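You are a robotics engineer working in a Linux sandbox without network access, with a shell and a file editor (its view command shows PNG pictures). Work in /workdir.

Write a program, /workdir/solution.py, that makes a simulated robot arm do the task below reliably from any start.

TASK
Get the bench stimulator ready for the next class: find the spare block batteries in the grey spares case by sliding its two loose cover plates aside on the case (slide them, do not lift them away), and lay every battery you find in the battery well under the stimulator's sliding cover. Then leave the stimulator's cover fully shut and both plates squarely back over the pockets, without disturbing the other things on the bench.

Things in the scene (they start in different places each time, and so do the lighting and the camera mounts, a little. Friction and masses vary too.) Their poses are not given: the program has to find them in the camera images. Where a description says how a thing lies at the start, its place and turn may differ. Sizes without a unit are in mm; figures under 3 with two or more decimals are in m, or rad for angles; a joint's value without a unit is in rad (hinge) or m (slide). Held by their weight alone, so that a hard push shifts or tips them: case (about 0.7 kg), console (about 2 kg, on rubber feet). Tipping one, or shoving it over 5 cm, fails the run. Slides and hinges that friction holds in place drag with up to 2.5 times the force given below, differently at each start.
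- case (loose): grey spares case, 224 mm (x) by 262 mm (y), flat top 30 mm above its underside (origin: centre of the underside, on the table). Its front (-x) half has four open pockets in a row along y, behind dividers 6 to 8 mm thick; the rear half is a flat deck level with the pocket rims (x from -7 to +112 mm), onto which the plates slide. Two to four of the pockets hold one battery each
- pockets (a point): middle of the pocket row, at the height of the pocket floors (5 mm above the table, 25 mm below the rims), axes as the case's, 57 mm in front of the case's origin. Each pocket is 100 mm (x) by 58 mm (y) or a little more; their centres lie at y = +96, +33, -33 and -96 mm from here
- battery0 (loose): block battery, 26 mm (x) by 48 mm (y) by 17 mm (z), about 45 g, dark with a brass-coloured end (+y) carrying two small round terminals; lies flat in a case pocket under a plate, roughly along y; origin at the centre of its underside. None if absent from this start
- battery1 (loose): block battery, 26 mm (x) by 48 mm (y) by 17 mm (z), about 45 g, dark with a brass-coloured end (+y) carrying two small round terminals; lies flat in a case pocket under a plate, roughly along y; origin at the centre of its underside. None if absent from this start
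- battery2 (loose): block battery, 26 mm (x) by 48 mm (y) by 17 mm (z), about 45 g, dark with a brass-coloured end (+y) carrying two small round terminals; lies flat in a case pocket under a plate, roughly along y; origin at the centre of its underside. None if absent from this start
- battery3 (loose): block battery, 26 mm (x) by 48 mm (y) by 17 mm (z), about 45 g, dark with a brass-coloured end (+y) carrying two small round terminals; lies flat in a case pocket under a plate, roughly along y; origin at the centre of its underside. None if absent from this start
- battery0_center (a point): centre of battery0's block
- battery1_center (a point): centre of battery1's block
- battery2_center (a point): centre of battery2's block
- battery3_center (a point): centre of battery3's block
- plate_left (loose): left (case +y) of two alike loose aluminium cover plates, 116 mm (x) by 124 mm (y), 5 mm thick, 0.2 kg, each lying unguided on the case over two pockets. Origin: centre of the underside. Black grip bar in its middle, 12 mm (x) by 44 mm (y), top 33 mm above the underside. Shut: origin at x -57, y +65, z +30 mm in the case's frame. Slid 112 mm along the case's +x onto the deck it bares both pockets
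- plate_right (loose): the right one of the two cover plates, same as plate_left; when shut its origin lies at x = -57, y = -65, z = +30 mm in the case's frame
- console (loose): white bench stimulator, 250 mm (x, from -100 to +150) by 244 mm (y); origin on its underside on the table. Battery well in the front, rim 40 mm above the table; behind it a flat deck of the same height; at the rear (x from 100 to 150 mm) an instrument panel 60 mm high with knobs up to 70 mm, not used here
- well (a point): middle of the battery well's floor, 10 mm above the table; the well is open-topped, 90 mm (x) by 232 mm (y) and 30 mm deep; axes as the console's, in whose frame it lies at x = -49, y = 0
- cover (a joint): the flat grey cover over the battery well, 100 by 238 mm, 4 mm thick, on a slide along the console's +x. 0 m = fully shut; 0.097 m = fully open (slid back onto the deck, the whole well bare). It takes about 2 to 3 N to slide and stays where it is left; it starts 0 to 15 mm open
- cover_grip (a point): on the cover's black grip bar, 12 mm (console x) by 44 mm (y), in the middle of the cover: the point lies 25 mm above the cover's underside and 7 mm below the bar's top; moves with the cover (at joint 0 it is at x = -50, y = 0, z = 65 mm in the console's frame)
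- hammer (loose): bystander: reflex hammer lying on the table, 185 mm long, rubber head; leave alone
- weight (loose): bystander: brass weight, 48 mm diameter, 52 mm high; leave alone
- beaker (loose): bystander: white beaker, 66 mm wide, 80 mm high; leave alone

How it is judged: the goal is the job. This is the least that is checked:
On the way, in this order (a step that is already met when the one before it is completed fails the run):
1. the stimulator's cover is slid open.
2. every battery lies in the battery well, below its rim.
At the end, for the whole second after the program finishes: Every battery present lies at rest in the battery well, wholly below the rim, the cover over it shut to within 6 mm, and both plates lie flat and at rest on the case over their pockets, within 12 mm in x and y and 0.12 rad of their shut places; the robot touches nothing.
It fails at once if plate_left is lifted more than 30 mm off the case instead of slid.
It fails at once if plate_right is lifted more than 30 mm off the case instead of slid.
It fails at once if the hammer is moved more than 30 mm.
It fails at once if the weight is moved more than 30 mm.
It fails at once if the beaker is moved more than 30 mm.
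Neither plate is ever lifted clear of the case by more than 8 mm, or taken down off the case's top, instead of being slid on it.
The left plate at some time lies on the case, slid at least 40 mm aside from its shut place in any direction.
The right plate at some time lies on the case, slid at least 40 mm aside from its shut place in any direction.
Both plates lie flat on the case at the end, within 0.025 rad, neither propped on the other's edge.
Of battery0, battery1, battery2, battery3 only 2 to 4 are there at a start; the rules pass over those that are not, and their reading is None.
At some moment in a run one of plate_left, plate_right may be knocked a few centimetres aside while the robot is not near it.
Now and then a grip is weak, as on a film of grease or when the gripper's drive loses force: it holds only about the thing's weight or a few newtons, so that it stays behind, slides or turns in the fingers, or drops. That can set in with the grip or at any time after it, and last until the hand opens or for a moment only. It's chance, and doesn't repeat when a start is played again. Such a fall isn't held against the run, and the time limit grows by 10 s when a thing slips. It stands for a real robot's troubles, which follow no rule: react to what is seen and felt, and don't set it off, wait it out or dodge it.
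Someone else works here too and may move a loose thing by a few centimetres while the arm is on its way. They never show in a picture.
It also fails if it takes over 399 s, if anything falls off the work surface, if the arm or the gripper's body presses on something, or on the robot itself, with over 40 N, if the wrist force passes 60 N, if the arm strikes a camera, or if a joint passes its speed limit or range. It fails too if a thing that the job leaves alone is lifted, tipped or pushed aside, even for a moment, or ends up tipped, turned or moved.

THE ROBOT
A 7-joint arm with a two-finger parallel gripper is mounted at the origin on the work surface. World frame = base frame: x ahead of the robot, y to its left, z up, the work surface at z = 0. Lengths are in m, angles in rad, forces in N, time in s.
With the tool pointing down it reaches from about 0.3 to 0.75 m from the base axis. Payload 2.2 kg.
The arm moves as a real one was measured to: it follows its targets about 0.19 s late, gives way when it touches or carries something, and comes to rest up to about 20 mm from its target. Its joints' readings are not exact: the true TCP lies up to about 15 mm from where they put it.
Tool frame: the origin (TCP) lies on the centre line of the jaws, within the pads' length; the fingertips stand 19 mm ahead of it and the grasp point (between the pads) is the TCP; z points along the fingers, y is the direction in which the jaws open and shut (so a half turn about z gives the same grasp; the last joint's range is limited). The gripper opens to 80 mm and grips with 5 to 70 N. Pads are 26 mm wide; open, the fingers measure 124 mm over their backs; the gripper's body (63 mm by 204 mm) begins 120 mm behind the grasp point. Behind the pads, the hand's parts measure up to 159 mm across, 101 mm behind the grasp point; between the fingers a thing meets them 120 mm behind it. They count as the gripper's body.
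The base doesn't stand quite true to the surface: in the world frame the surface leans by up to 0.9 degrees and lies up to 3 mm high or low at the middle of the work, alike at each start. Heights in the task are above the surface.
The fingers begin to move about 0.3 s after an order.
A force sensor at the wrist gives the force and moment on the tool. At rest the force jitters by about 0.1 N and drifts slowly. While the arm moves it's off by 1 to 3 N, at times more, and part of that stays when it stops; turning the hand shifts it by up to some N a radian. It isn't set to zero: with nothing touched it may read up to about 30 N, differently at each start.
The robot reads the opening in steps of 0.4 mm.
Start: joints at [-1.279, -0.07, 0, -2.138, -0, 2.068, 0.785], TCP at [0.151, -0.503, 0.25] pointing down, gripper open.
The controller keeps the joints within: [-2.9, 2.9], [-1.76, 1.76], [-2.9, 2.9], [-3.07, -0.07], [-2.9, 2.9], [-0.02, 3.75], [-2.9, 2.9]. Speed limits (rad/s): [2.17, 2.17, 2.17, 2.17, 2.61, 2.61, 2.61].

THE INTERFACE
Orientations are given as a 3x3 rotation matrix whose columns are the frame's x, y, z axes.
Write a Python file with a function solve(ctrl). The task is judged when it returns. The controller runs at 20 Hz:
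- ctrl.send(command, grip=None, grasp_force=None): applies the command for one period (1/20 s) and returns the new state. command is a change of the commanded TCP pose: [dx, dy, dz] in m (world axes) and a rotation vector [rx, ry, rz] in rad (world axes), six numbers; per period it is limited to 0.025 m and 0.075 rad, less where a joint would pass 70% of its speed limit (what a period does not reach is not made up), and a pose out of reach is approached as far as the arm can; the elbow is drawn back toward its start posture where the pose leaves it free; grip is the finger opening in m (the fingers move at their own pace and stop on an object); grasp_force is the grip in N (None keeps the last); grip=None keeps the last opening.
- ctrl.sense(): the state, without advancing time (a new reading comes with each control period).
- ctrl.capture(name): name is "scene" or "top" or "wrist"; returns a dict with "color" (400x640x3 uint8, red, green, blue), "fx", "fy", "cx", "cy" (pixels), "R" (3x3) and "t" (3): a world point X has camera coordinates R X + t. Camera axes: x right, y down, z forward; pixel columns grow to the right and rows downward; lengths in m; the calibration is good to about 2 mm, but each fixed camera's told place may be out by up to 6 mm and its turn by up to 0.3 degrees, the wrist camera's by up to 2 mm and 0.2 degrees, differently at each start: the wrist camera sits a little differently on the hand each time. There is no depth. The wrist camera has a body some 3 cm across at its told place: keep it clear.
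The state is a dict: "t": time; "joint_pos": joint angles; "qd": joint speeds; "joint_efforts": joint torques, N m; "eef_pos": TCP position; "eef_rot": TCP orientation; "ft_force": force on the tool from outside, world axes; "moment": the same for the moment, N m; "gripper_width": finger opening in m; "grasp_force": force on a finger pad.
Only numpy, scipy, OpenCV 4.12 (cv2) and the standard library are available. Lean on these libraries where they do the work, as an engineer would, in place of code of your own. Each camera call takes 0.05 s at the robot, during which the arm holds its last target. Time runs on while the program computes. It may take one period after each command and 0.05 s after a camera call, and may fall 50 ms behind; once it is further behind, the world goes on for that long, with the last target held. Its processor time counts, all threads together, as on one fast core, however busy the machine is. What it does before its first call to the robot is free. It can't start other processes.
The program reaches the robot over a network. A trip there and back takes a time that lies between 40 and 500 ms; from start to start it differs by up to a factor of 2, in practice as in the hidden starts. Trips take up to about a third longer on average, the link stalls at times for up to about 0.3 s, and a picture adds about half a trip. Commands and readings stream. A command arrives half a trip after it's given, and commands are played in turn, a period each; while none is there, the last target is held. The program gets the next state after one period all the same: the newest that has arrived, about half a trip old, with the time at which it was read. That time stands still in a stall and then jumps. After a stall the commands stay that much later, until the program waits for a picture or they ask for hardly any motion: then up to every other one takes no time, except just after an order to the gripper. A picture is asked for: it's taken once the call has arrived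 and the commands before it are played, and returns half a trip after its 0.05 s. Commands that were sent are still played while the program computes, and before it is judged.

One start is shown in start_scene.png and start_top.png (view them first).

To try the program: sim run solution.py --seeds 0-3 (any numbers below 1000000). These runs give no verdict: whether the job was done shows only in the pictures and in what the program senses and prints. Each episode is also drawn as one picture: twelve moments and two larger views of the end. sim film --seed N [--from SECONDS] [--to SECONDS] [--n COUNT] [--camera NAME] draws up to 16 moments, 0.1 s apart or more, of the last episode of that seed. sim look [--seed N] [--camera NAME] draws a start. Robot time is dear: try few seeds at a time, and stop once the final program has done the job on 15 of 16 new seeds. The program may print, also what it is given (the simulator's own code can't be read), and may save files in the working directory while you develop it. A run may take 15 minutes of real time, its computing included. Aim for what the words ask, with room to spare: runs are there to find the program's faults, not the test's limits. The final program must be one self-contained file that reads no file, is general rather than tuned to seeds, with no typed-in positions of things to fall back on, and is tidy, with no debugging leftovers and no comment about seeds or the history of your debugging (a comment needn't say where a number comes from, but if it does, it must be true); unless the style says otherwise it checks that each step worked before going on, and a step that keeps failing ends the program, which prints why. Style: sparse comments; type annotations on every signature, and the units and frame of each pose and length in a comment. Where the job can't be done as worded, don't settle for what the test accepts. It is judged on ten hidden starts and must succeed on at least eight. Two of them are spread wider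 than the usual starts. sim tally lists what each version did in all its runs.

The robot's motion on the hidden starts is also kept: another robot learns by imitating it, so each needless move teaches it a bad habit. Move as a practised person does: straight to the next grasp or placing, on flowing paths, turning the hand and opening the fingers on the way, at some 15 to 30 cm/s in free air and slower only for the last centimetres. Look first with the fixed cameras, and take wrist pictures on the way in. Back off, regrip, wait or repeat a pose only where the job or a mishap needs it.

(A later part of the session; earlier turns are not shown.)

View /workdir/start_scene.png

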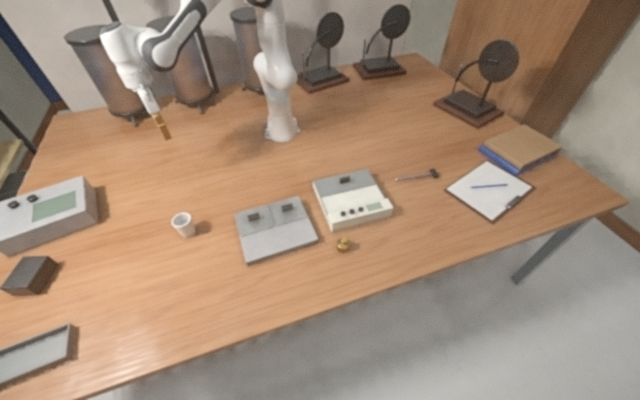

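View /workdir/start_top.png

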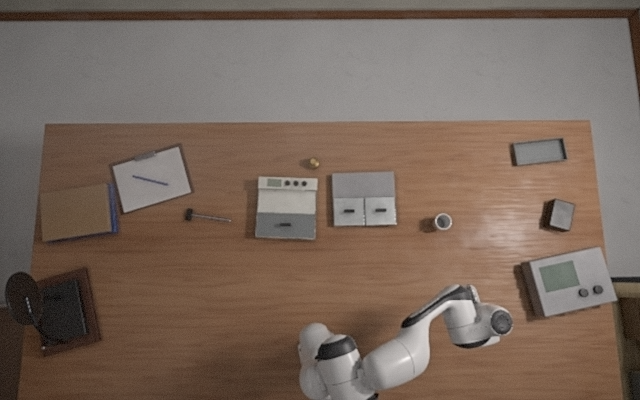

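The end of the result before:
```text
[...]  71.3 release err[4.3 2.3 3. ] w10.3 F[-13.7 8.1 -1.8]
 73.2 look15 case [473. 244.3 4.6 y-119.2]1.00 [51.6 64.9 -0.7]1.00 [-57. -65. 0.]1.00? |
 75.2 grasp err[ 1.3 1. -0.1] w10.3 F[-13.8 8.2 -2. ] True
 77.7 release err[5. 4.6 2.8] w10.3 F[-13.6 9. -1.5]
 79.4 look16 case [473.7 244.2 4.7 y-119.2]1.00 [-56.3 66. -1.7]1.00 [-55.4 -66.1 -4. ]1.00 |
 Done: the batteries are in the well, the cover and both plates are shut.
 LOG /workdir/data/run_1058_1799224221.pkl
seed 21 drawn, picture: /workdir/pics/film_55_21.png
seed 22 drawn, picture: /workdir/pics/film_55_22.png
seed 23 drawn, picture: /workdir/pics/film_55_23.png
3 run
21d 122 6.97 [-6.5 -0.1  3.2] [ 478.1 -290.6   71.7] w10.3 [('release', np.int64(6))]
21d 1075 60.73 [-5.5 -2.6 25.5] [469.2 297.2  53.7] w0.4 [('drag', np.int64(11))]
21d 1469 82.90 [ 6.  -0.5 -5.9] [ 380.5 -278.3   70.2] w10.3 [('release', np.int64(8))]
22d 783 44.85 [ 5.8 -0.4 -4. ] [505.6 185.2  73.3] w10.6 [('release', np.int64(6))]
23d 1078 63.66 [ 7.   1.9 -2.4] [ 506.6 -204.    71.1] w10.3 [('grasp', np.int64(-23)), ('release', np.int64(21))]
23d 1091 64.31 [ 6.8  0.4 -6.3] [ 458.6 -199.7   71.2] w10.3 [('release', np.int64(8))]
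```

View /workdir/pics/film_55_23.png

```bash
cd /workdir && cat src/d_bench.py | sed -n 75,330p
```

```bash
cd /workdir && cat src/e_job.py; awk 'length>120{print FILENAME":"FNR": "length}' src/*.py
```

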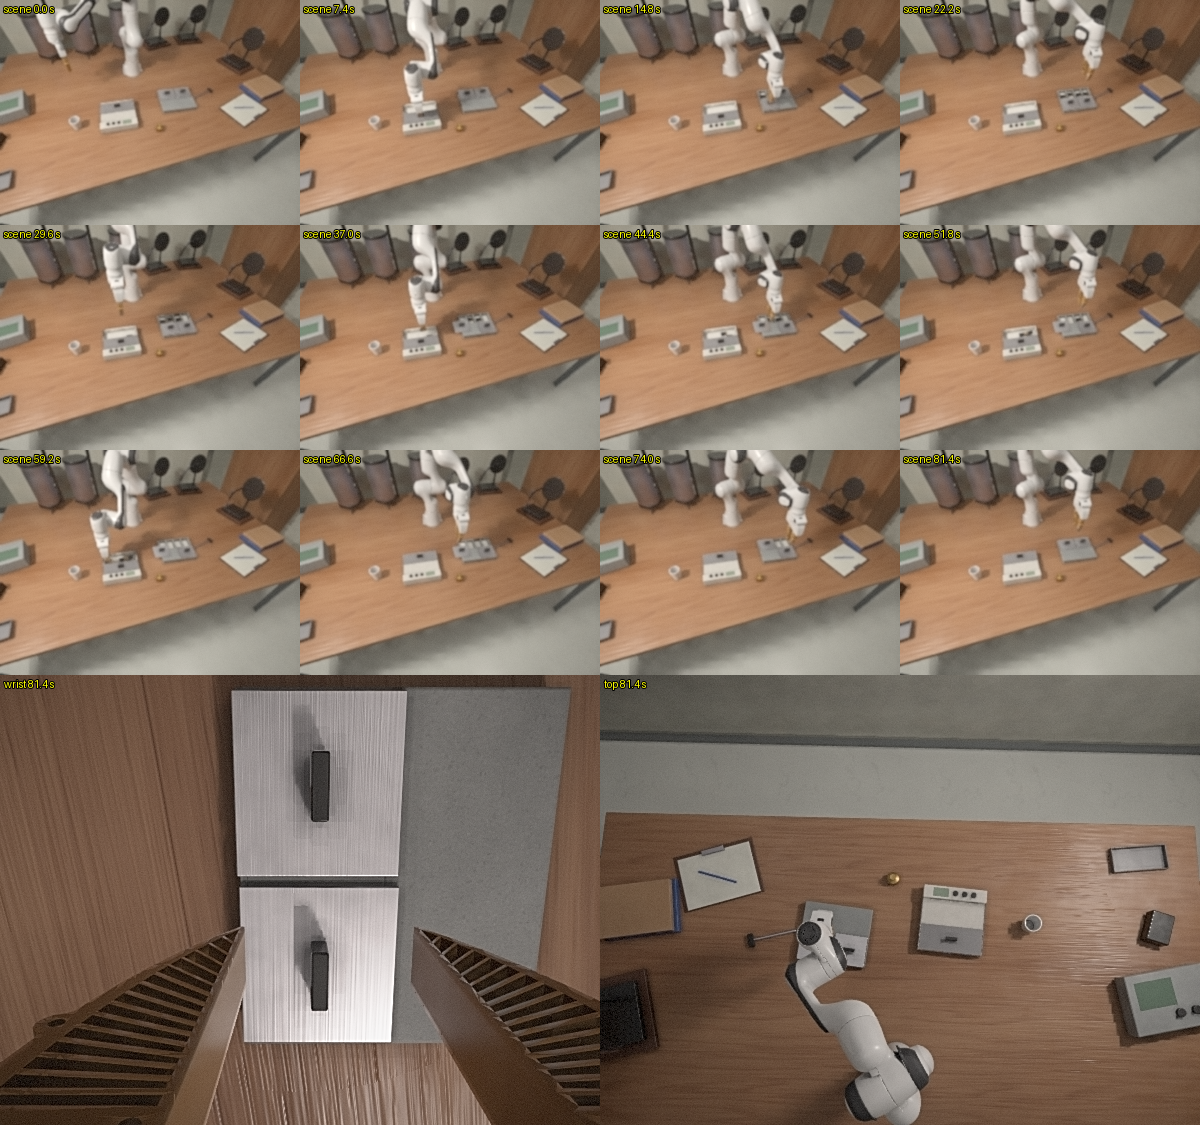

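```text
    name: str
    shell: Part
    lids: list[Part]
    pose: Pose = field(default_factory=partial(np.eye, 4))  # world
    batteries: list[Part] = field(default_factory=list)

    @property
    def fixtures(self) -> list[Part]:
        return [self.shell, *self.lids]

    def where(self, part: Part) -> Array:
        """The point on the table (m, world) under a part's origin."""
        return (self.pose @ part.pose)[:3, 3]

    def edges(self, view: View, parts: Sequence[Part], spacing: float) -> Edges:
        """The parts' edges that nothing on the body hides (m, body frame)."""
        edges = joined([view.edges(self.pose @ part.pose, part.boxes, spacing).moved(part.pose)
                        for part in parts])
        return edges[view.exposed(self.pose, self.fixtures, apply(self.pose, edges.points))]

    def shown(self, view: View, points: Array) -> float:
        """The share of `points` (m, body frame) that can be seen."""
        points = apply(self.pose, points)
        return float(np.mean(view.shows(points) & view.exposed(self.pose, self.fixtures, points)))


class Bench:
    """What is known of the things on the bench."""

    def __init__(self) -> None:
        self.plates = [Part(PLATE, np.array([PLATE_SHUT_X, y, 0]), (0.005, 0.005, 0.08)) for y in PLATE_YS]
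        self.cover = Part(COVER, np.array([COVER_SHUT_X + 0.007, 0, 0]), (0.005, 0, 0))
        self.case = Body("case", Part(CASE), self.plates)
        self.console = Body("console", Part(CONSOLE), [self.cover])
        self.bodies = (self.case, self.console)
        self.pictures = 0
        self.lost_plates: Counter[Part] = Counter()  # pictures in a row that missed them
        self.unseen_pockets = set(POCKET_YS)
        self.count = 0  # batteries found in the pockets

    @property
    def batteries(self) -> list[Part]:
        return self.case.batteries + self.console.batteries

    def survey(self, view: View) -> bool:
        """Find the case and the console anywhere in front of the robot, in a fixed camera's view."""
        for body in self.bodies:
            body.pose = TABLE @ planar(0.58, 0, 0)
            for reach, cell in (((0.27, 0.55, 0.6), 0.012), ((0.016, 0.016, 0.12), 0.004)):
                edges = body.edges(view, body.fixtures, 5 * cell)
                move, score = view.search(body.pose, edges[edges.cues < METAL], reach, cell)
                body.pose = body.pose @ planar(*move)
            if score < 0.35:
                return False
            fitted = view.fit(body.pose, [body.shell], (0.01, 0.01, 0, 0, 0, 0.05), body.lids)
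            body.pose = TABLE @ planar(*fitted[:2, 3], heading(fitted))
        return bool(np.linalg.norm(self.case.pose[:2, 3] - self.console.pose[:2, 3]) > 0.2)

    def check_cover(self, view: View) -> None:
        """Note it if a fixed camera shows the cover plainly ajar."""
        console, place = self.console, self.cover.place
        edges = console.edges(view, [console.shell], 0.02)
        move, score = view.search(console.pose, edges, (0.04, 0.04, 0.12), 0.004)
        pose = view.fit(console.pose @ planar(*move), [console.shell], (0.005, 0.005, 0, 0, 0, 0.03), console.lids)
        move, bar_score = view.search(pose @ self.cover.pose, view.edges(pose @ self.cover.pose, COVER[:2], 0.02),
                                      (0.04, 0, 0), 0.002)
        if min(score, bar_score) > 0.5 and move[0] > 0.007:
            self.cover.place = place + move

    def update(self, view: View, body: Body) -> None:
        """Take in a wrist picture of `body` and its surroundings."""
        self.pictures += 1
        tracked = self.track(view, body)
        brass = view.clear * ((view.gold > np.median(view.gold[::4, ::4]) + 0.04) & (view.warmth > 0.08))
        self.find_batteries(view, brass)
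        if tracked and body is self.case and self.unseen_pockets:
            filled = {y for y in POCKET_YS if any(abs(battery.place[1] - y) < 0.025 for battery in body.batteries)}
            for y in list(self.unseen_pockets):
                ends = grid(POCKET_X + np.linspace(-0.02, 0.02, 9), y + np.linspace(0.009, 0.021, 5), [0.022])
                pixels = view.project(apply(body.pose, ends))[None]
                if y in filled or (body.shown(view, ends) > 0.85 and not view.read(brass, pixels).any()):
                    self.unseen_pockets.remove(y)
            self.count = len(filled)

    def track(self, view: View, body: Body) -> bool:
        """Find the body and its lids, starting from where they were."""
        pose = body.pose
        for reach in (0.05, 0.08):
            body.pose, places = pose, [lid.place for lid in body.lids]
            if not self.find_shell(view, body, reach):
                continue
            for lid in body.lids:
                (self.find_cover if lid is self.cover else self.find_plate)(view, lid)
            # A plate that lay elsewhere may have passed for the case's edge, which needs a second go.
            if all(np.abs(lid.place - place)[:2].max() < 0.008 for lid, place in zip(body.lids, places)):
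                break
        if body.shell.sighted != self.pictures:
            body.pose = pose
        return body.shell.sighted == self.pictures

    def find_shell(self, view: View, body: Body, reach: float) -> bool:
        """Find the body within `reach` (m). Once seen, it is taken to have moved only on clear evidence."""
        shell, edges = body.shell, body.edges(view, [body.shell], 0.012)
        shown = view.shows(apply(body.pose, edges.points))
        if shown.mean() < 0.12:
            return False
        pose = body.pose @ planar(*view.search(body.pose, edges, (reach, reach, 0.22), 0.005)[0])
        pose = pose @ planar(*view.search(pose, edges, (0.005, 0.005, 0.04), 0.0017)[0])
        tilt = (0.002, 0.002, 0.002) if shell.sighted < 0 else (0.0003, 0.0005, 0.0005)
        pose = view.fit(pose, [shell], (0.005, 0.005, *tilt, 0.03), body.lids)
        if shell.sighted >= 0:
            shift = np.linalg.norm(apply(pose - body.pose, edges.points[shown]), axis=1).mean()
            match, stayed = shell.match, view.fit(body.pose, [shell], (0.001, 0.001, *tilt, 0.002), body.lids)
            clear = match > max(0.88, shell.match + 0.15) and (shift > 0.01 or shown.mean() > 0.55)
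            if clear or (shell.match < 0.4 and match > 0.6):
                shell.match = match
            else:
                pose = stayed
        if shell.match >= 0.4:
            body.pose, shell.sighted = pose, self.pictures
        return shell.match >= 0.4

    def find_cover(self, view: View, cover: Part) -> None:
        """Go by the bar: the cover's long edges are too easily taken for shadows."""
        middle = planar((COVER_SHUT_X + COVER_OPEN_X) / 2, 0, 0)
        edges = view.edges(self.console.pose @ cover.pose, COVER[1:], 0.01)
        move, score = view.search(self.console.pose @ middle, edges, (0.052, 0, 0), 0.002)
        trial = Part(COVER, move + [middle[0, 3], 0, 0], cover.play)
        view.fit(self.console.pose, [trial], np.zeros(6))
        if score > 0.1 and trial.match > 0.7:
            cover.place, cover.match, cover.sighted = trial.place, trial.match, self.pictures

    def find_plate(self, view: View, plate: Part) -> None:
        """Confirm a plate's place, or else look all over its half of the case, and then round that."""
        case = self.case.pose

        def edges_of(part: Part) -> tuple[Edges, float]:
            edges = view.edges(case @ part.pose, part.boxes, 0.015)
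            return edges, float(np.mean(view.shows(apply(case @ part.pose, edges.points))))

        if edges_of(plate)[1] < 0.12 and plate not in self.lost_plates:
            return
        y = 1.1 * PLATE_YS[self.plates.index(plate)]
        attempts = [(plate, (0.006, 0.006, 0.06), 0.002), (Part(PLATE, np.array([0, y, 0])), (0.13, 0.068, 0.55), 0.004)]
        if plate in self.lost_plates:
            attempts += [(Part(FALLEN_PLATE, np.array([x, 1.5 * y, 0])), (0.045, 0.1, 0.55), 0.004) for x in (0.2, -0.2)]
            attempts.append((Part(FALLEN_PLATE, np.array([0, 3 * y, 0])), (0.16, 0.045, 0.55), 0.004))
        best, best_share = Part(PLATE, match=0.72), 0.0
        for start, reach, cell in attempts:
            move = view.search(case @ start.pose, edges_of(start)[0], reach, cell)[0]
            trial = Part(start.boxes, moved(start.place, move), plate.play)
            view.fit(case, [trial], np.zeros(6))
            share = edges_of(trial)[1]
            if trial.match > best.match and share > (0.1 if start is plate else 0.2 if start.boxes is PLATE else 0.5):
                best, best_share = trial, share
            if best.match > 0.85:
                break
        if not best_share:
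            self.lost_plates[plate] += 1
            return
        del self.lost_plates[plate]
        if best_share > 0.5 or best.boxes is not plate.boxes or np.abs(best.place - plate.place)[:2].max() > 0.01:
            plate.boxes, plate.place, plate.match = best.boxes, best.place, best.match
        if best_share > 0.5:
            plate.sighted = self.pictures

    def heights(self, body: Body, points: Array, without: Sequence[Part] = ()) -> Array:
        """Height (m) of whatever stands at each point (m, frame of `body`)."""
        world, heights = apply(body.pose, points), np.zeros(len(points))
        for other in self.bodies:
            for part in (*other.fixtures, *other.batteries):
                if part not in without:
                    local = apply(np.linalg.inv(other.pose @ part.pose), world)
                    for box in part.boxes:
                        if box.solid:
                            heights = np.maximum(heights, box.z[1] * covers(box, local))
        return heights

    def find_batteries(self, view: View, brass: Array) -> None:
        """Recognise batteries by their brass ends, and forget those that are not where they were."""
        count, labels, stats, centres = cv2.connectedComponentsWithStats(brass)
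        cut_off = set(labels[cv2.erode(view.clear, np.ones((3, 3), np.uint8)) == 0])
        new, confirmed = [], []
        for label in range(1, count):
            if not 50 <= stats[label, cv2.CC_STAT_AREA] <= 1500 or label in cut_off:
                continue
            body = min(self.bodies, key=lambda b: np.abs(view.unproject(centres[[label]], b.pose, 0.03)).max())
            known = None
            for owner in self.bodies:
                for old in owner.batteries:
                    end = old.boxes[1].bounds.mean(0)
                    if np.linalg.norm(view.unproject(centres[[label]], owner.pose @ old.pose, end[2]) - end[:2]) < 0.012:
                        body, known = owner, old
            battery = self.recognise(view, body, np.argwhere(labels == label)[:, ::-1], known)
            if known:
                confirmed.append(known)
            if known and battery:
                known.match = max(battery.match, known.match * (battery.boxes is known.boxes))
                known.boxes, known.place, known.sighted = battery.boxes, battery.place, self.pictures
            elif battery:
                new.append((body, battery))
        for body in self.bodies:
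            for old in set(body.batteries) - set(confirmed):
                end = old.boxes[1]
                if (any(np.linalg.norm(other.where(battery) - body.where(old)) < SAME_SPOT for other, battery in new)
                        or body.shown(view, apply(old.pose, footprint(end, 0.003) + [0, 0, end.z[1]])) == 1):
                    body.batteries.remove(old)
        for body, battery in sorted(new, key=lambda it: -it[1].match):
            box, missing = battery.boxes[0], len(self.batteries) < self.count
            under = self.heights(body, apply(battery.pose, footprint(box, -0.005)), body.fixtures).max()
            if under > box.z[0] + 0.01:  # it lies on another battery
                battery = battery_part(battery_size(battery), under, battery.place)
            if missing or battery.boxes[0].z[0] in (POCKET_FLOOR, WELL.z[0]):
                battery.sighted = self.pictures
                body.batteries.append(battery)

    def recognise(self, view: View, body: Body, pixels: Array, known: Part | None) -> Part | None:
        """The battery, if any, whose brass end these pixels show; `known` had its end there."""
        _, axes = np.linalg.eigh(np.cov(view.unproject(pixels, body.pose, 0.03).T))
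        across = float(np.arctan(axes[1, 1] / (axes[0, 1] + 1e-9)))

        def guesses() -> Iterator[tuple[Part | None, Vector, float]]:
            """Each with how far it may be off (m, m, rad) and a head start."""
            if known:
                yield Part(known.boxes, known.place, known.play), (0.009, 0.009, 0.25), 0.25
            for size, turn in product((FLAT, ON_SIDE, ON_END), (0, np.pi)):
                yield (self.rest(view, body, pixels, size, across + turn),
                       (0.003, 0.006, 0.5 if size == ON_SIDE else 0.25), 0.08 * (turn == 0) + 0.05 * (size == FLAT))

        best, best_rank = None, -1.0
        for battery, reach, head_start in guesses():
            if battery:
                pose = body.pose @ battery.pose
                move, score = view.search(pose, view.edges(pose, battery.boxes, 0.005), reach, 0.0015)
                battery.place = moved(battery.place, move)
                rank = score + head_start - 0.3 * (self.crowding(body, battery, -0.003, [known]) > 0)
                if score > (0.1 if known else 0.3) and rank > best_rank:
                    best, best_rank = battery, rank
            if best_rank > 0.85:
                break
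        if best:
            view.fit(body.pose, [best], np.zeros(6))
        return best

    def rest(self, view: View, body: Body, pixels: Array, size: Vector, yaw: float) -> Part | None:
        """A battery with its brass end on the pixels' line of sight, as low as it can lie."""
        for level in LEVELS:
            battery = battery_part(size, level, (0, 0, yaw))
            band = battery.boxes[1].bounds.mean(0)
            battery.place[:2] = view.unproject(pixels, body.pose, band[2]).mean(0) - apply(battery.pose, band)[:2]
            under = self.heights(body, apply(battery.pose, footprint(battery.boxes[0], -0.006)), self.batteries)
            if abs(under.max() - level) < 0.002:
                return battery
        return None

    def crowding(self, body: Body, battery: Part, margin: float, without: Sequence[Part],
```

```text

# ---------------------------------------------------------------- the job

# The wrist camera's nominal pose in the tool frame (m).
WRIST_CAMERA = np.array([[0, -0.9751, -0.2219, 0.0654], [1, 0, 0, -0.0113],
                         [0, -0.2219, 0.9751, -0.1653], [0, 0, 0, 1]])
# Hull of a finger with a margin: tool x, distance out from the pad, tool z (m).
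FINGER = np.array([[0.016, -0.002, 0.021], [-0.015, -0.002, 0.021], [0.016, 0.004, 0.021],
                   [-0.015, -0.002, -0.1], [0.019, 0.034, -0.055], [0.018, 0.04, -0.1]])
CLEAR, LOOK, OVERVIEW, SEARCH = 0.115, 0.165, 0.19, 0.25  # TCP heights, m above the table
OPENING, WIDE = 0.045, 0.07  # m
GRIP_FORCE = 20.0
BAR_WIDTH, BAR_GRIP = 0.012, 0.02  # m: a grip bar's thickness, and how far the tips reach down it
MAX_TRIES, TIME_LIMIT = 7, 380.0


def jaw_heading(hand: Pose) -> float:
    """The heading (rad) along the x axis of `hand` (world) that keeps the last joint off its limits."""
    easiest = np.arctan2(hand[1, 3], hand[0, 3]) - 0.3
    return easiest + (heading(hand) - easiest + np.pi / 2) % np.pi - np.pi / 2


@dataclass
class Step:
    """Something to do, and where to look from first."""
    name: str
    body: Body
    viewpoint: Vector  # TCP, m, body frame
    needs: Sequence[Part] = ()  # must be in the latest picture
    action: Callable[[], None] | None = None
    opening: float = OPENING  # m, on the way to the viewpoint


class Job:
    def __init__(self, ctrl: Any) -> None:
        self.ctrl, self.arm, self.bench = ctrl, Arm(ctrl), Bench()
        self.fresh = False  # nothing was moved since the latest picture
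        self.last_had = np.zeros(3)  # where a battery was last handled (m, world)
        self.searches = 0  # looks spent on a lost battery since then

    def run(self) -> None:
        self.survey()
        tries: Counter[str] = Counter()
        blind_looks = 0
        while step := self.next_step():
            if self.arm.state["t"] > TIME_LIMIT:
                raise Failure(f"out of time before: {step.name}")
            if step.action and self.ready_for(step):
                tries[step.name] += 1
                if tries[step.name] > MAX_TRIES:
                    raise Failure(f"this keeps failing: {step.name}")
                blind_looks, self.fresh = 0, False
                step.action()
            elif blind_looks < 14:
                self.visit(step, blind_looks)
                blind_looks += 1
                if blind_looks % 4 == 0:  # a battery that cannot be seen again is not there
                    step.body.batteries = [battery for battery in step.body.batteries
                                           if battery not in step.needs or battery.sighted == self.bench.pictures]
            else:
                raise Failure(f"cannot see well enough to {step.name}")

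    def survey(self) -> None:
        if not any(self.bench.survey(View(self.ctrl.capture(name))) for name in ("top", "scene", "top")):
            raise Failure("the fixed cameras do not show both the case and the console")

    def ready_for(self, step: Step) -> bool:
        away = np.linalg.norm((apply(step.body.pose, step.viewpoint) - self.arm.position)[:2])
        return self.fresh and away < 0.14 and all(part.sighted == self.bench.pictures for part in step.needs)

    # ------------------------------------------------------------ deciding

    def next_step(self) -> Step | None:
        bench = self.bench
        loose = [(body, part) for body in bench.bodies for part in body.batteries if not bench.in_well(part)]
        missing = len(bench.batteries) < bench.count
        cover_x = bench.cover.place[0]
        for plate, y in zip(bench.plates, PLATE_YS):
            if misses := bench.lost_plates[plate]:
                outer = misses % 4 == 3
                return Step("find a plate", bench.case, (0, y * (1 + 2 * outer) - 0.05, SEARCH), opening=WIDE)
            if plate.boxes is FALLEN_PLATE:
                return Step("put a fallen plate back", bench.case, (*plate.place[:2], LOOK), [plate],
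                            partial(self.put_back, plate, y), WIDE)
        if bench.unseen_pockets or loose or missing:
            if cover_x < COVER_OPEN_X - 0.012:
                return self.cover_step("open", COVER_OPEN_X, (cover_x, 0, OVERVIEW), [])
            if bench.unseen_pockets:
                shading = [plate for plate in bench.plates if plate.place[0] < PLATE_OPEN_X]
                return self.plate_step("open", PLATE_OPEN_X, shading, (0.012, 0.03, 0.3)) or self.pocket_step()
            return self.search_step() if missing and (self.searches < 3 or not loose) else self.battery_step(loose)
        if cover_x > COVER_SHUT_X + 0.003:
            unchecked = [part for part in bench.batteries if part.sighted < 0]
            viewpoint = (cover_x, 0, LOOK)
            if unchecked:
                viewpoint = (WELL_X + 0.015, min(0, *(p.place[1] for p in unchecked)) - 0.01, LOOK)
            return self.cover_step("shut", COVER_SHUT_X, viewpoint, unchecked)
        if step := self.plate_step("shut", PLATE_SHUT_X, bench.plates, (0.007, 0.007, 0.05)):
            return step
        step = Step("check the plates", bench.case, (PLATE_SHUT_X, 0, OVERVIEW), bench.plates, opening=WIDE)
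        if not self.ready_for(step):
            return step
        bench.check_cover(View(self.ctrl.capture("top")))
        return self.next_step() if bench.cover.place[0] > cover_x else None

    def cover_step(self, verb: str, x: float, viewpoint: Vector, also: Sequence[Part]) -> Step:
        bench = self.bench
        needs = [bench.cover if bench.cover.sighted < 0 else bench.console.shell, *also]  # the cover stays put
        return Step(f"{verb} the cover", bench.console, viewpoint, needs, partial(self.slide_cover, x))

    def plate_step(self, verb: str, x: float, plates: Sequence[Part], tolerance: Vector) -> Step | None:
        """Slide to `x` (m, case frame) the nearest plate that is off by over `tolerance` (m, m, rad)."""
        bench, case = self.bench, self.bench.case
        options = []
        for plate, y, side in zip(bench.plates, PLATE_YS, ("left", "right")):
            goal = np.array([x, y, 0])
            if plate in plates and (abs(plate.place - goal) > tolerance).any():
                route = bench.route(plate, goal)
                away = np.linalg.norm(case.where(plate) - self.arm.position)
                height = LOOK if case.shell.sighted >= 0 else OVERVIEW
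                options.append((route is None, away, Step(
                    f"{verb} the {side} plate", case, (*plate.place[:2], height), [plate],
                    partial(self.slide_plate, plate, route or [goal]))))
        return min(options, key=lambda option: option[:2])[2] if options else None

    def pocket_step(self) -> Step:
        case, unseen = self.bench.case, self.bench.unseen_pockets
        y = np.clip(apply(np.linalg.inv(case.pose), self.arm.position)[1], max(unseen) - 0.08, min(unseen) + 0.125)
        return Step("look into the pockets", case, (POCKET_X, y, OVERVIEW), opening=WIDE)

    def battery_step(self, loose: Sequence[tuple[Body, Part]]) -> Step:
        bench = self.bench
        loose = sorted(loose, key=lambda it: np.linalg.norm(it[0].where(it[1]) - self.arm.position))
        for body, battery in loose:
            if grasp := bench.plan_grasp(body, battery):
                return Step(f"stow battery {bench.count - len(loose) + 1}", body, (*battery.place[:2], LOOK),
                            [battery], partial(self.stow, body, battery, *grasp))
        for (body, battery), plates in product(loose, (bench.plates[:1], bench.plates[1:], bench.plates)):
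            if bench.plan_grasp(body, battery, plates) and (
                    step := self.plate_step("push back", PLATE_WIDE_X, plates, (0.004, 0.006, 0.06))):
                return step
        body, battery = max(loose, key=lambda it: it[1].boxes[0].z[1])
        return Step("make room round a battery", body, (*battery.place[:2], LOOK), [battery],
                    partial(self.drag, body, battery))

    def search_step(self) -> Step:
        """Look for a lost battery where it was last had, then all along the way it is carried."""
        bench = self.bench
        ends = sorted((apply(body.pose, [WELL_X, 0, 0]) for body in bench.bodies), key=lambda end: end[1])
        spots = [*self.last_had + grid([0], (-0.06, 0.07, -0.19)),
                 *np.linspace(ends[0] - [0, 0.22, 0], ends[1] + [0, 0.08, 0], 8)]
        if self.searches >= len(spots):
            raise Failure("a battery is lost")
        spot = spots[self.searches]
        self.searches += 1
        body = min(bench.bodies, key=lambda b: np.linalg.norm(b.pose[:3, 3] - spot))
        return Step("find a lost battery", body, (*apply(np.linalg.inv(body.pose), spot)[:2], SEARCH), opening=0.08)

    # ------------------------------------------------------------ moving and looking

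    def flight(self, body: Body, viewpoint: Vector, opening: float | None) -> list[Waypoint]:
        """Up out of the way and over to `viewpoint` (m, body frame)."""
        arm = self.arm
        start, goal, yaw = arm.position, apply(body.pose, viewpoint), heading(body.pose)
        path = []
        if start[2] < CLEAR:
            start = np.r_[start[:2], CLEAR]
            path.append(Waypoint(start, arm.yaw, BRISK))
        line = np.linspace(start, goal, 11)
        radii = np.hypot(line[:, 0], line[:, 1])
        if 0 < (i := radii.argmin()) < 10 and radii[i] < INNER_RADIUS - 0.02:
            share = INNER_RADIUS / radii[i]
            path.append(Waypoint(line[i] * [share, share, 1], arm.yaw + (yaw - arm.yaw) * i / 10, FAST, opening))
        return [*path, Waypoint(goal, yaw, FAST, opening, lean=0.0)]

    def look(self, body: Body, held: Vector | None = None) -> None:
        """Take a wrist picture; `held` is the size (m, across and along the jaws) of a thing in the hand."""
        self.arm.wait(0.15)  # the lagging arm would blur it
        shot = self.ctrl.capture("wrist")
        self.arm.state = self.ctrl.sense()
        view = View(shot, self.arm.correction)
        tool = view.camera @ np.linalg.inv(WRIST_CAMERA)
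        for side in (1, -1):
            view.mask(apply(tool, (FINGER + [0, self.arm.width / 2, 0]) * [1, side, 1]))
        if held is not None:
            x, y = held[1] / 2 + 0.006, held[0] / 2 + 0.002
            view.mask(apply(tool, grid((-x, x), (-y, y), (0, 0.024))))
        self.bench.update(view, body)
        self.fresh = True

    def visit(self, step: Step, earlier_looks: int) -> None:
        """Fly to the step's viewpoint and look; from further back if looks keep not sufficing."""
        viewpoint, opening = np.array(step.viewpoint, float), step.opening
        if earlier_looks >= 2:
            viewpoint += (0, -0.03 * (earlier_looks % 3), 0.02 * (earlier_looks % 4))
            opening = 0.08
        self.arm.follow(self.flight(step.body, viewpoint, opening))
        self.look(step.body)

    def descent(self, target: Array, yaw: float, opening: float | None = None, lean: float = 0.0) -> list[Waypoint]:
        """Down on `target` (TCP, m, world), upright for the last centimetres."""
        above = np.r_[target[:2], min(self.arm.position[2], max(target[2] + 0.06, 0.11))]
        return [Waypoint(above, yaw, FAST, opening, lean), Waypoint(target + [0, 0, 0.02], yaw, BRISK),
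                Waypoint(target, yaw, SLOW)]

    def grasp(self, hand: Pose, opening: float, widths: Vector, then: Sequence[Array] = ()) -> bool:
        """Grip with the fingertips at `hand` (world; jaws along its x), expecting a width (m) in a range.

        The hand leans if that is needed to reach the grasp and the TCP positions `then` (m, world).
        """
        arm, target, yaw = self.arm, apply(hand, [0, 0, TIP]), jaw_heading(hand)
        lean = least_lean([target + [0, 0, 0.03], *then], yaw)
        target[2] += 0.008 * abs(lean)  # a pad's corner dips
        arm.follow(self.descent(target, yaw, opening, lean))
        if widths[0] < arm.close(GRIP_FORCE) < widths[1] and arm.tcp[2] < target[2] + 0.009:
            return True
        self.release(opening)
        return False

    def release(self, opening: float, back: Vector = (0, 0, 0)) -> None:
        """Open the fingers, easing off by `back` (m, world) until they have let go."""
        arm = self.arm
        arm.follow([Waypoint(arm.position + back, arm.yaw, SLOW, opening)], blend=0.1)
        arm.wait(0.35 - np.linalg.norm(back) / SLOW)

    # ------------------------------------------------------------ actions

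    def grasp_bar(self, body: Body, lid: Part, goal: Vector) -> Array | None:
        """Grip a lid's bar so as to take it to `goal` (x, y in m, body frame); returns the TCP (m, lid frame)."""
        pose, tips = body.pose @ lid.pose, lid.boxes[1].z[1] - BAR_GRIP
        if not self.grasp(pose @ planar(0, 0, 0, tips), OPENING, (0.008, 0.016), [apply(body.pose, [*goal, tips + TIP])]):
            return None
        return apply(np.linalg.inv(pose), self.arm.tcp) * [0, 1, 1]

    def slide_cover(self, x: float) -> None:
        """Slide the cover against its stop at `x` (m, console frame)."""
        arm, console, cover = self.arm, self.bench.console, self.bench.cover
        hold, cover.sighted = self.grasp_bar(console, cover, (x + 0.02, 0)), -1
        if hold is None:
            return
        direction = np.sign(x - cover.place[0])

        def short() -> float:
            """How far (m) the cover still is from the stop, counting fingers that gave way."""
            ahead = apply(np.linalg.inv(console.pose), arm.tcp)[0]
            return direction * (x - ahead) + max(0.0, arm.width - BAR_WIDTH) / 2

        def past_stop(by: float, speed: float) -> Waypoint:
            return Waypoint(apply(console.pose, hold + [x + direction * by, 0, 0]), arm.yaw, speed)

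        # The arm gives way to the slide's drag, so it aims beyond the stop, and meets it slowly.
        lead_in = [past_stop(-0.002, SLIDING)]
        for beyond in (0.015, 0.023):
            arm.follow([*lead_in, past_stop(beyond, 0.04)])
            lead_in = []
            if arm.wait(1.0, lambda: short() < (0.008 if direction > 0 else 0.002)):
                cover.place[0] = x
                break
        else:
            cover.place[0] = x - direction * short()
        self.release(OPENING, console.pose[:3, 0] * direction * (0.006 - beyond))

    def slide_plate(self, plate: Part, route: Sequence[Array]) -> None:
        """Slide a plate through the places of `route` (case frame), bearing lightly down on it."""
        arm, case = self.arm, self.bench.case
        hold = self.grasp_bar(case, plate, route[-1][:2])
        if hold is None:
            return
        hold[2] -= 0.003
        arm.follow([Waypoint(apply(case.pose @ planar(*place), hold), heading(case.pose) + place[2], SLIDING)
                    for place in route])
        if route[-1][0] == PLATE_SHUT_X:
            arm.home_in((1, 1, 0))
        arm.wait(0.1)
        plate.place = route[-1].copy()
        self.release(OPENING)

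    def put_back(self, plate: Part, y: float) -> None:
        """Set a plate that was knocked off back on the case at `y` (m), lifting it only just over the edge."""
        arm, case, pose = self.arm, self.bench.case, self.bench.case.pose @ plate.pose
        if not self.grasp(pose @ planar(0, 0, np.pi / 2, plate.boxes[1].z[1] - BAR_GRIP), WIDE, (0.036, 0.048)):
            return
        hold, yaw = apply(np.linalg.inv(pose), arm.tcp), arm.yaw - plate.place[2]
        goal = np.array([np.clip(plate.place[0], PLATE_SHUT_X, PLATE_OPEN_X), y, 0])
        outward = (plate.place - goal) / np.linalg.norm((plate.place - goal)[:2]) * [1, 1, 0]
        lifted = apply(case.pose @ planar(*(plate.place + 0.005 * outward), 0.035), hold)
        arm.follow([Waypoint(lifted, arm.yaw, SLOW)])
        arm.home_in((0, 0, 1))
        if arm.width < 0.03:
            return
        over, down = (apply(case.pose @ planar(*goal, z), hold) for z in (0.035, 0.028))
        arm.follow([Waypoint(over + arm.position - lifted, yaw, SLOW), Waypoint(down, yaw, SLOW)])
        if arm.width > 0.03:
            plate.boxes, plate.place = PLATE, goal
        self.release(WIDE)

    def take_in_hand(self, body: Body, battery: Part) -> None:
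        """From here on the battery counts as missing until it is laid down or seen again."""
        body.batteries.remove(battery)
        self.last_had, self.searches = body.where(battery), 0

    def drag(self, body: Body, battery: Part) -> None:
        """Draw a battery into the clear and square it up, or lay it down, with the shut fingertips on its top."""
        arm, shift, pose = self.arm, self.bench.way_out(body, battery), body.pose @ battery.pose
        self.take_in_hand(body, battery)
        start = np.array([0, 0, battery.boxes[0].z[1] + TIP - 0.008]) + 0.15 * shift
        end = start + shift * (1 + 0.008 / np.linalg.norm(shift))  # the arm gives way to the friction
        twist = np.clip(np.arctan(np.tan(battery.place[2])), -0.4, 0.4)
        arm.follow(self.descent(apply(pose, start), jaw_heading(pose), 0.0))
        arm.follow([Waypoint(apply(pose, end), arm.yaw - twist, SLOW)])

    def stow(self, body: Body, battery: Part, hand: Pose, opening: float) -> None:
        """Pick up a battery with the fingertips at `hand` (body frame) and lay it in the well."""
        arm, bench, console = self.arm, self.bench, self.bench.console
        self.take_in_hand(body, battery)
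        if not self.grasp(body.pose @ hand, opening, (0.013, opening - 0.006)):
            return
        box, gripped = battery.boxes[0], arm.width
        upright = planar(*arm.tcp[:2], arm.yaw, arm.tcp[2])
        in_hand = np.linalg.inv(upright) @ body.pose @ battery.pose
        hold = -apply(in_hand, [0, 0, box.z[0]]) * [0, 1, 1]  # TCP from the battery's base
        size = battery_size(battery)
        extent = abs(in_hand[:2, :2]) @ size[:2]
        letting_go = gripped + 0.014

        def choose_slot() -> Pose:
            if (slot := bench.free_slot(extent, letting_go)) is None:
                raise Failure("no room left in the well")
            return slot

        def dropped() -> bool:
            self.last_had = arm.tcp
            return arm.width < 0.012

        for last_try in (False, False, False, True):
            if not arm.follow(self.flight(console, (*choose_slot()[:2, 3], LOOK), None), dropped):
                return
            self.look(console, extent)
            self.fresh = False
            if dropped():
                return
            if console.shell.sighted != bench.pictures and not last_try:
                continue
            slot = choose_slot()
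            if not arm.follow(self.descent(apply(console.pose @ slot, hold), heading(console.pose @ slot)), dropped):
                return
            down = arm.wait(1.5, lambda: arm.tcp[2] < arm.position[2] + 0.012)  # past the rim and the others
            if dropped():
                return
            # If the way down was blocked, the slot is taken all the same, until a picture shows it empty.
            console.batteries.append(battery_part(size, WELL.z[0], (*slot[:2, 3], heading(slot @ in_hand))))
            if down or last_try:
                return self.release(letting_go)


def solve(ctrl: Any) -> None:
    try:
        Job(ctrl).run()
    except Failure as failure:
        print(f"Stopped: {failure}")
    else:
        print("Done: the batteries are in the well, the cover and both plates are shut.")
src/d_bench.py:218: 121
src/d_bench.py:220: 121
src/d_bench.py:266: 121
src/e_job.py:231: 122
```

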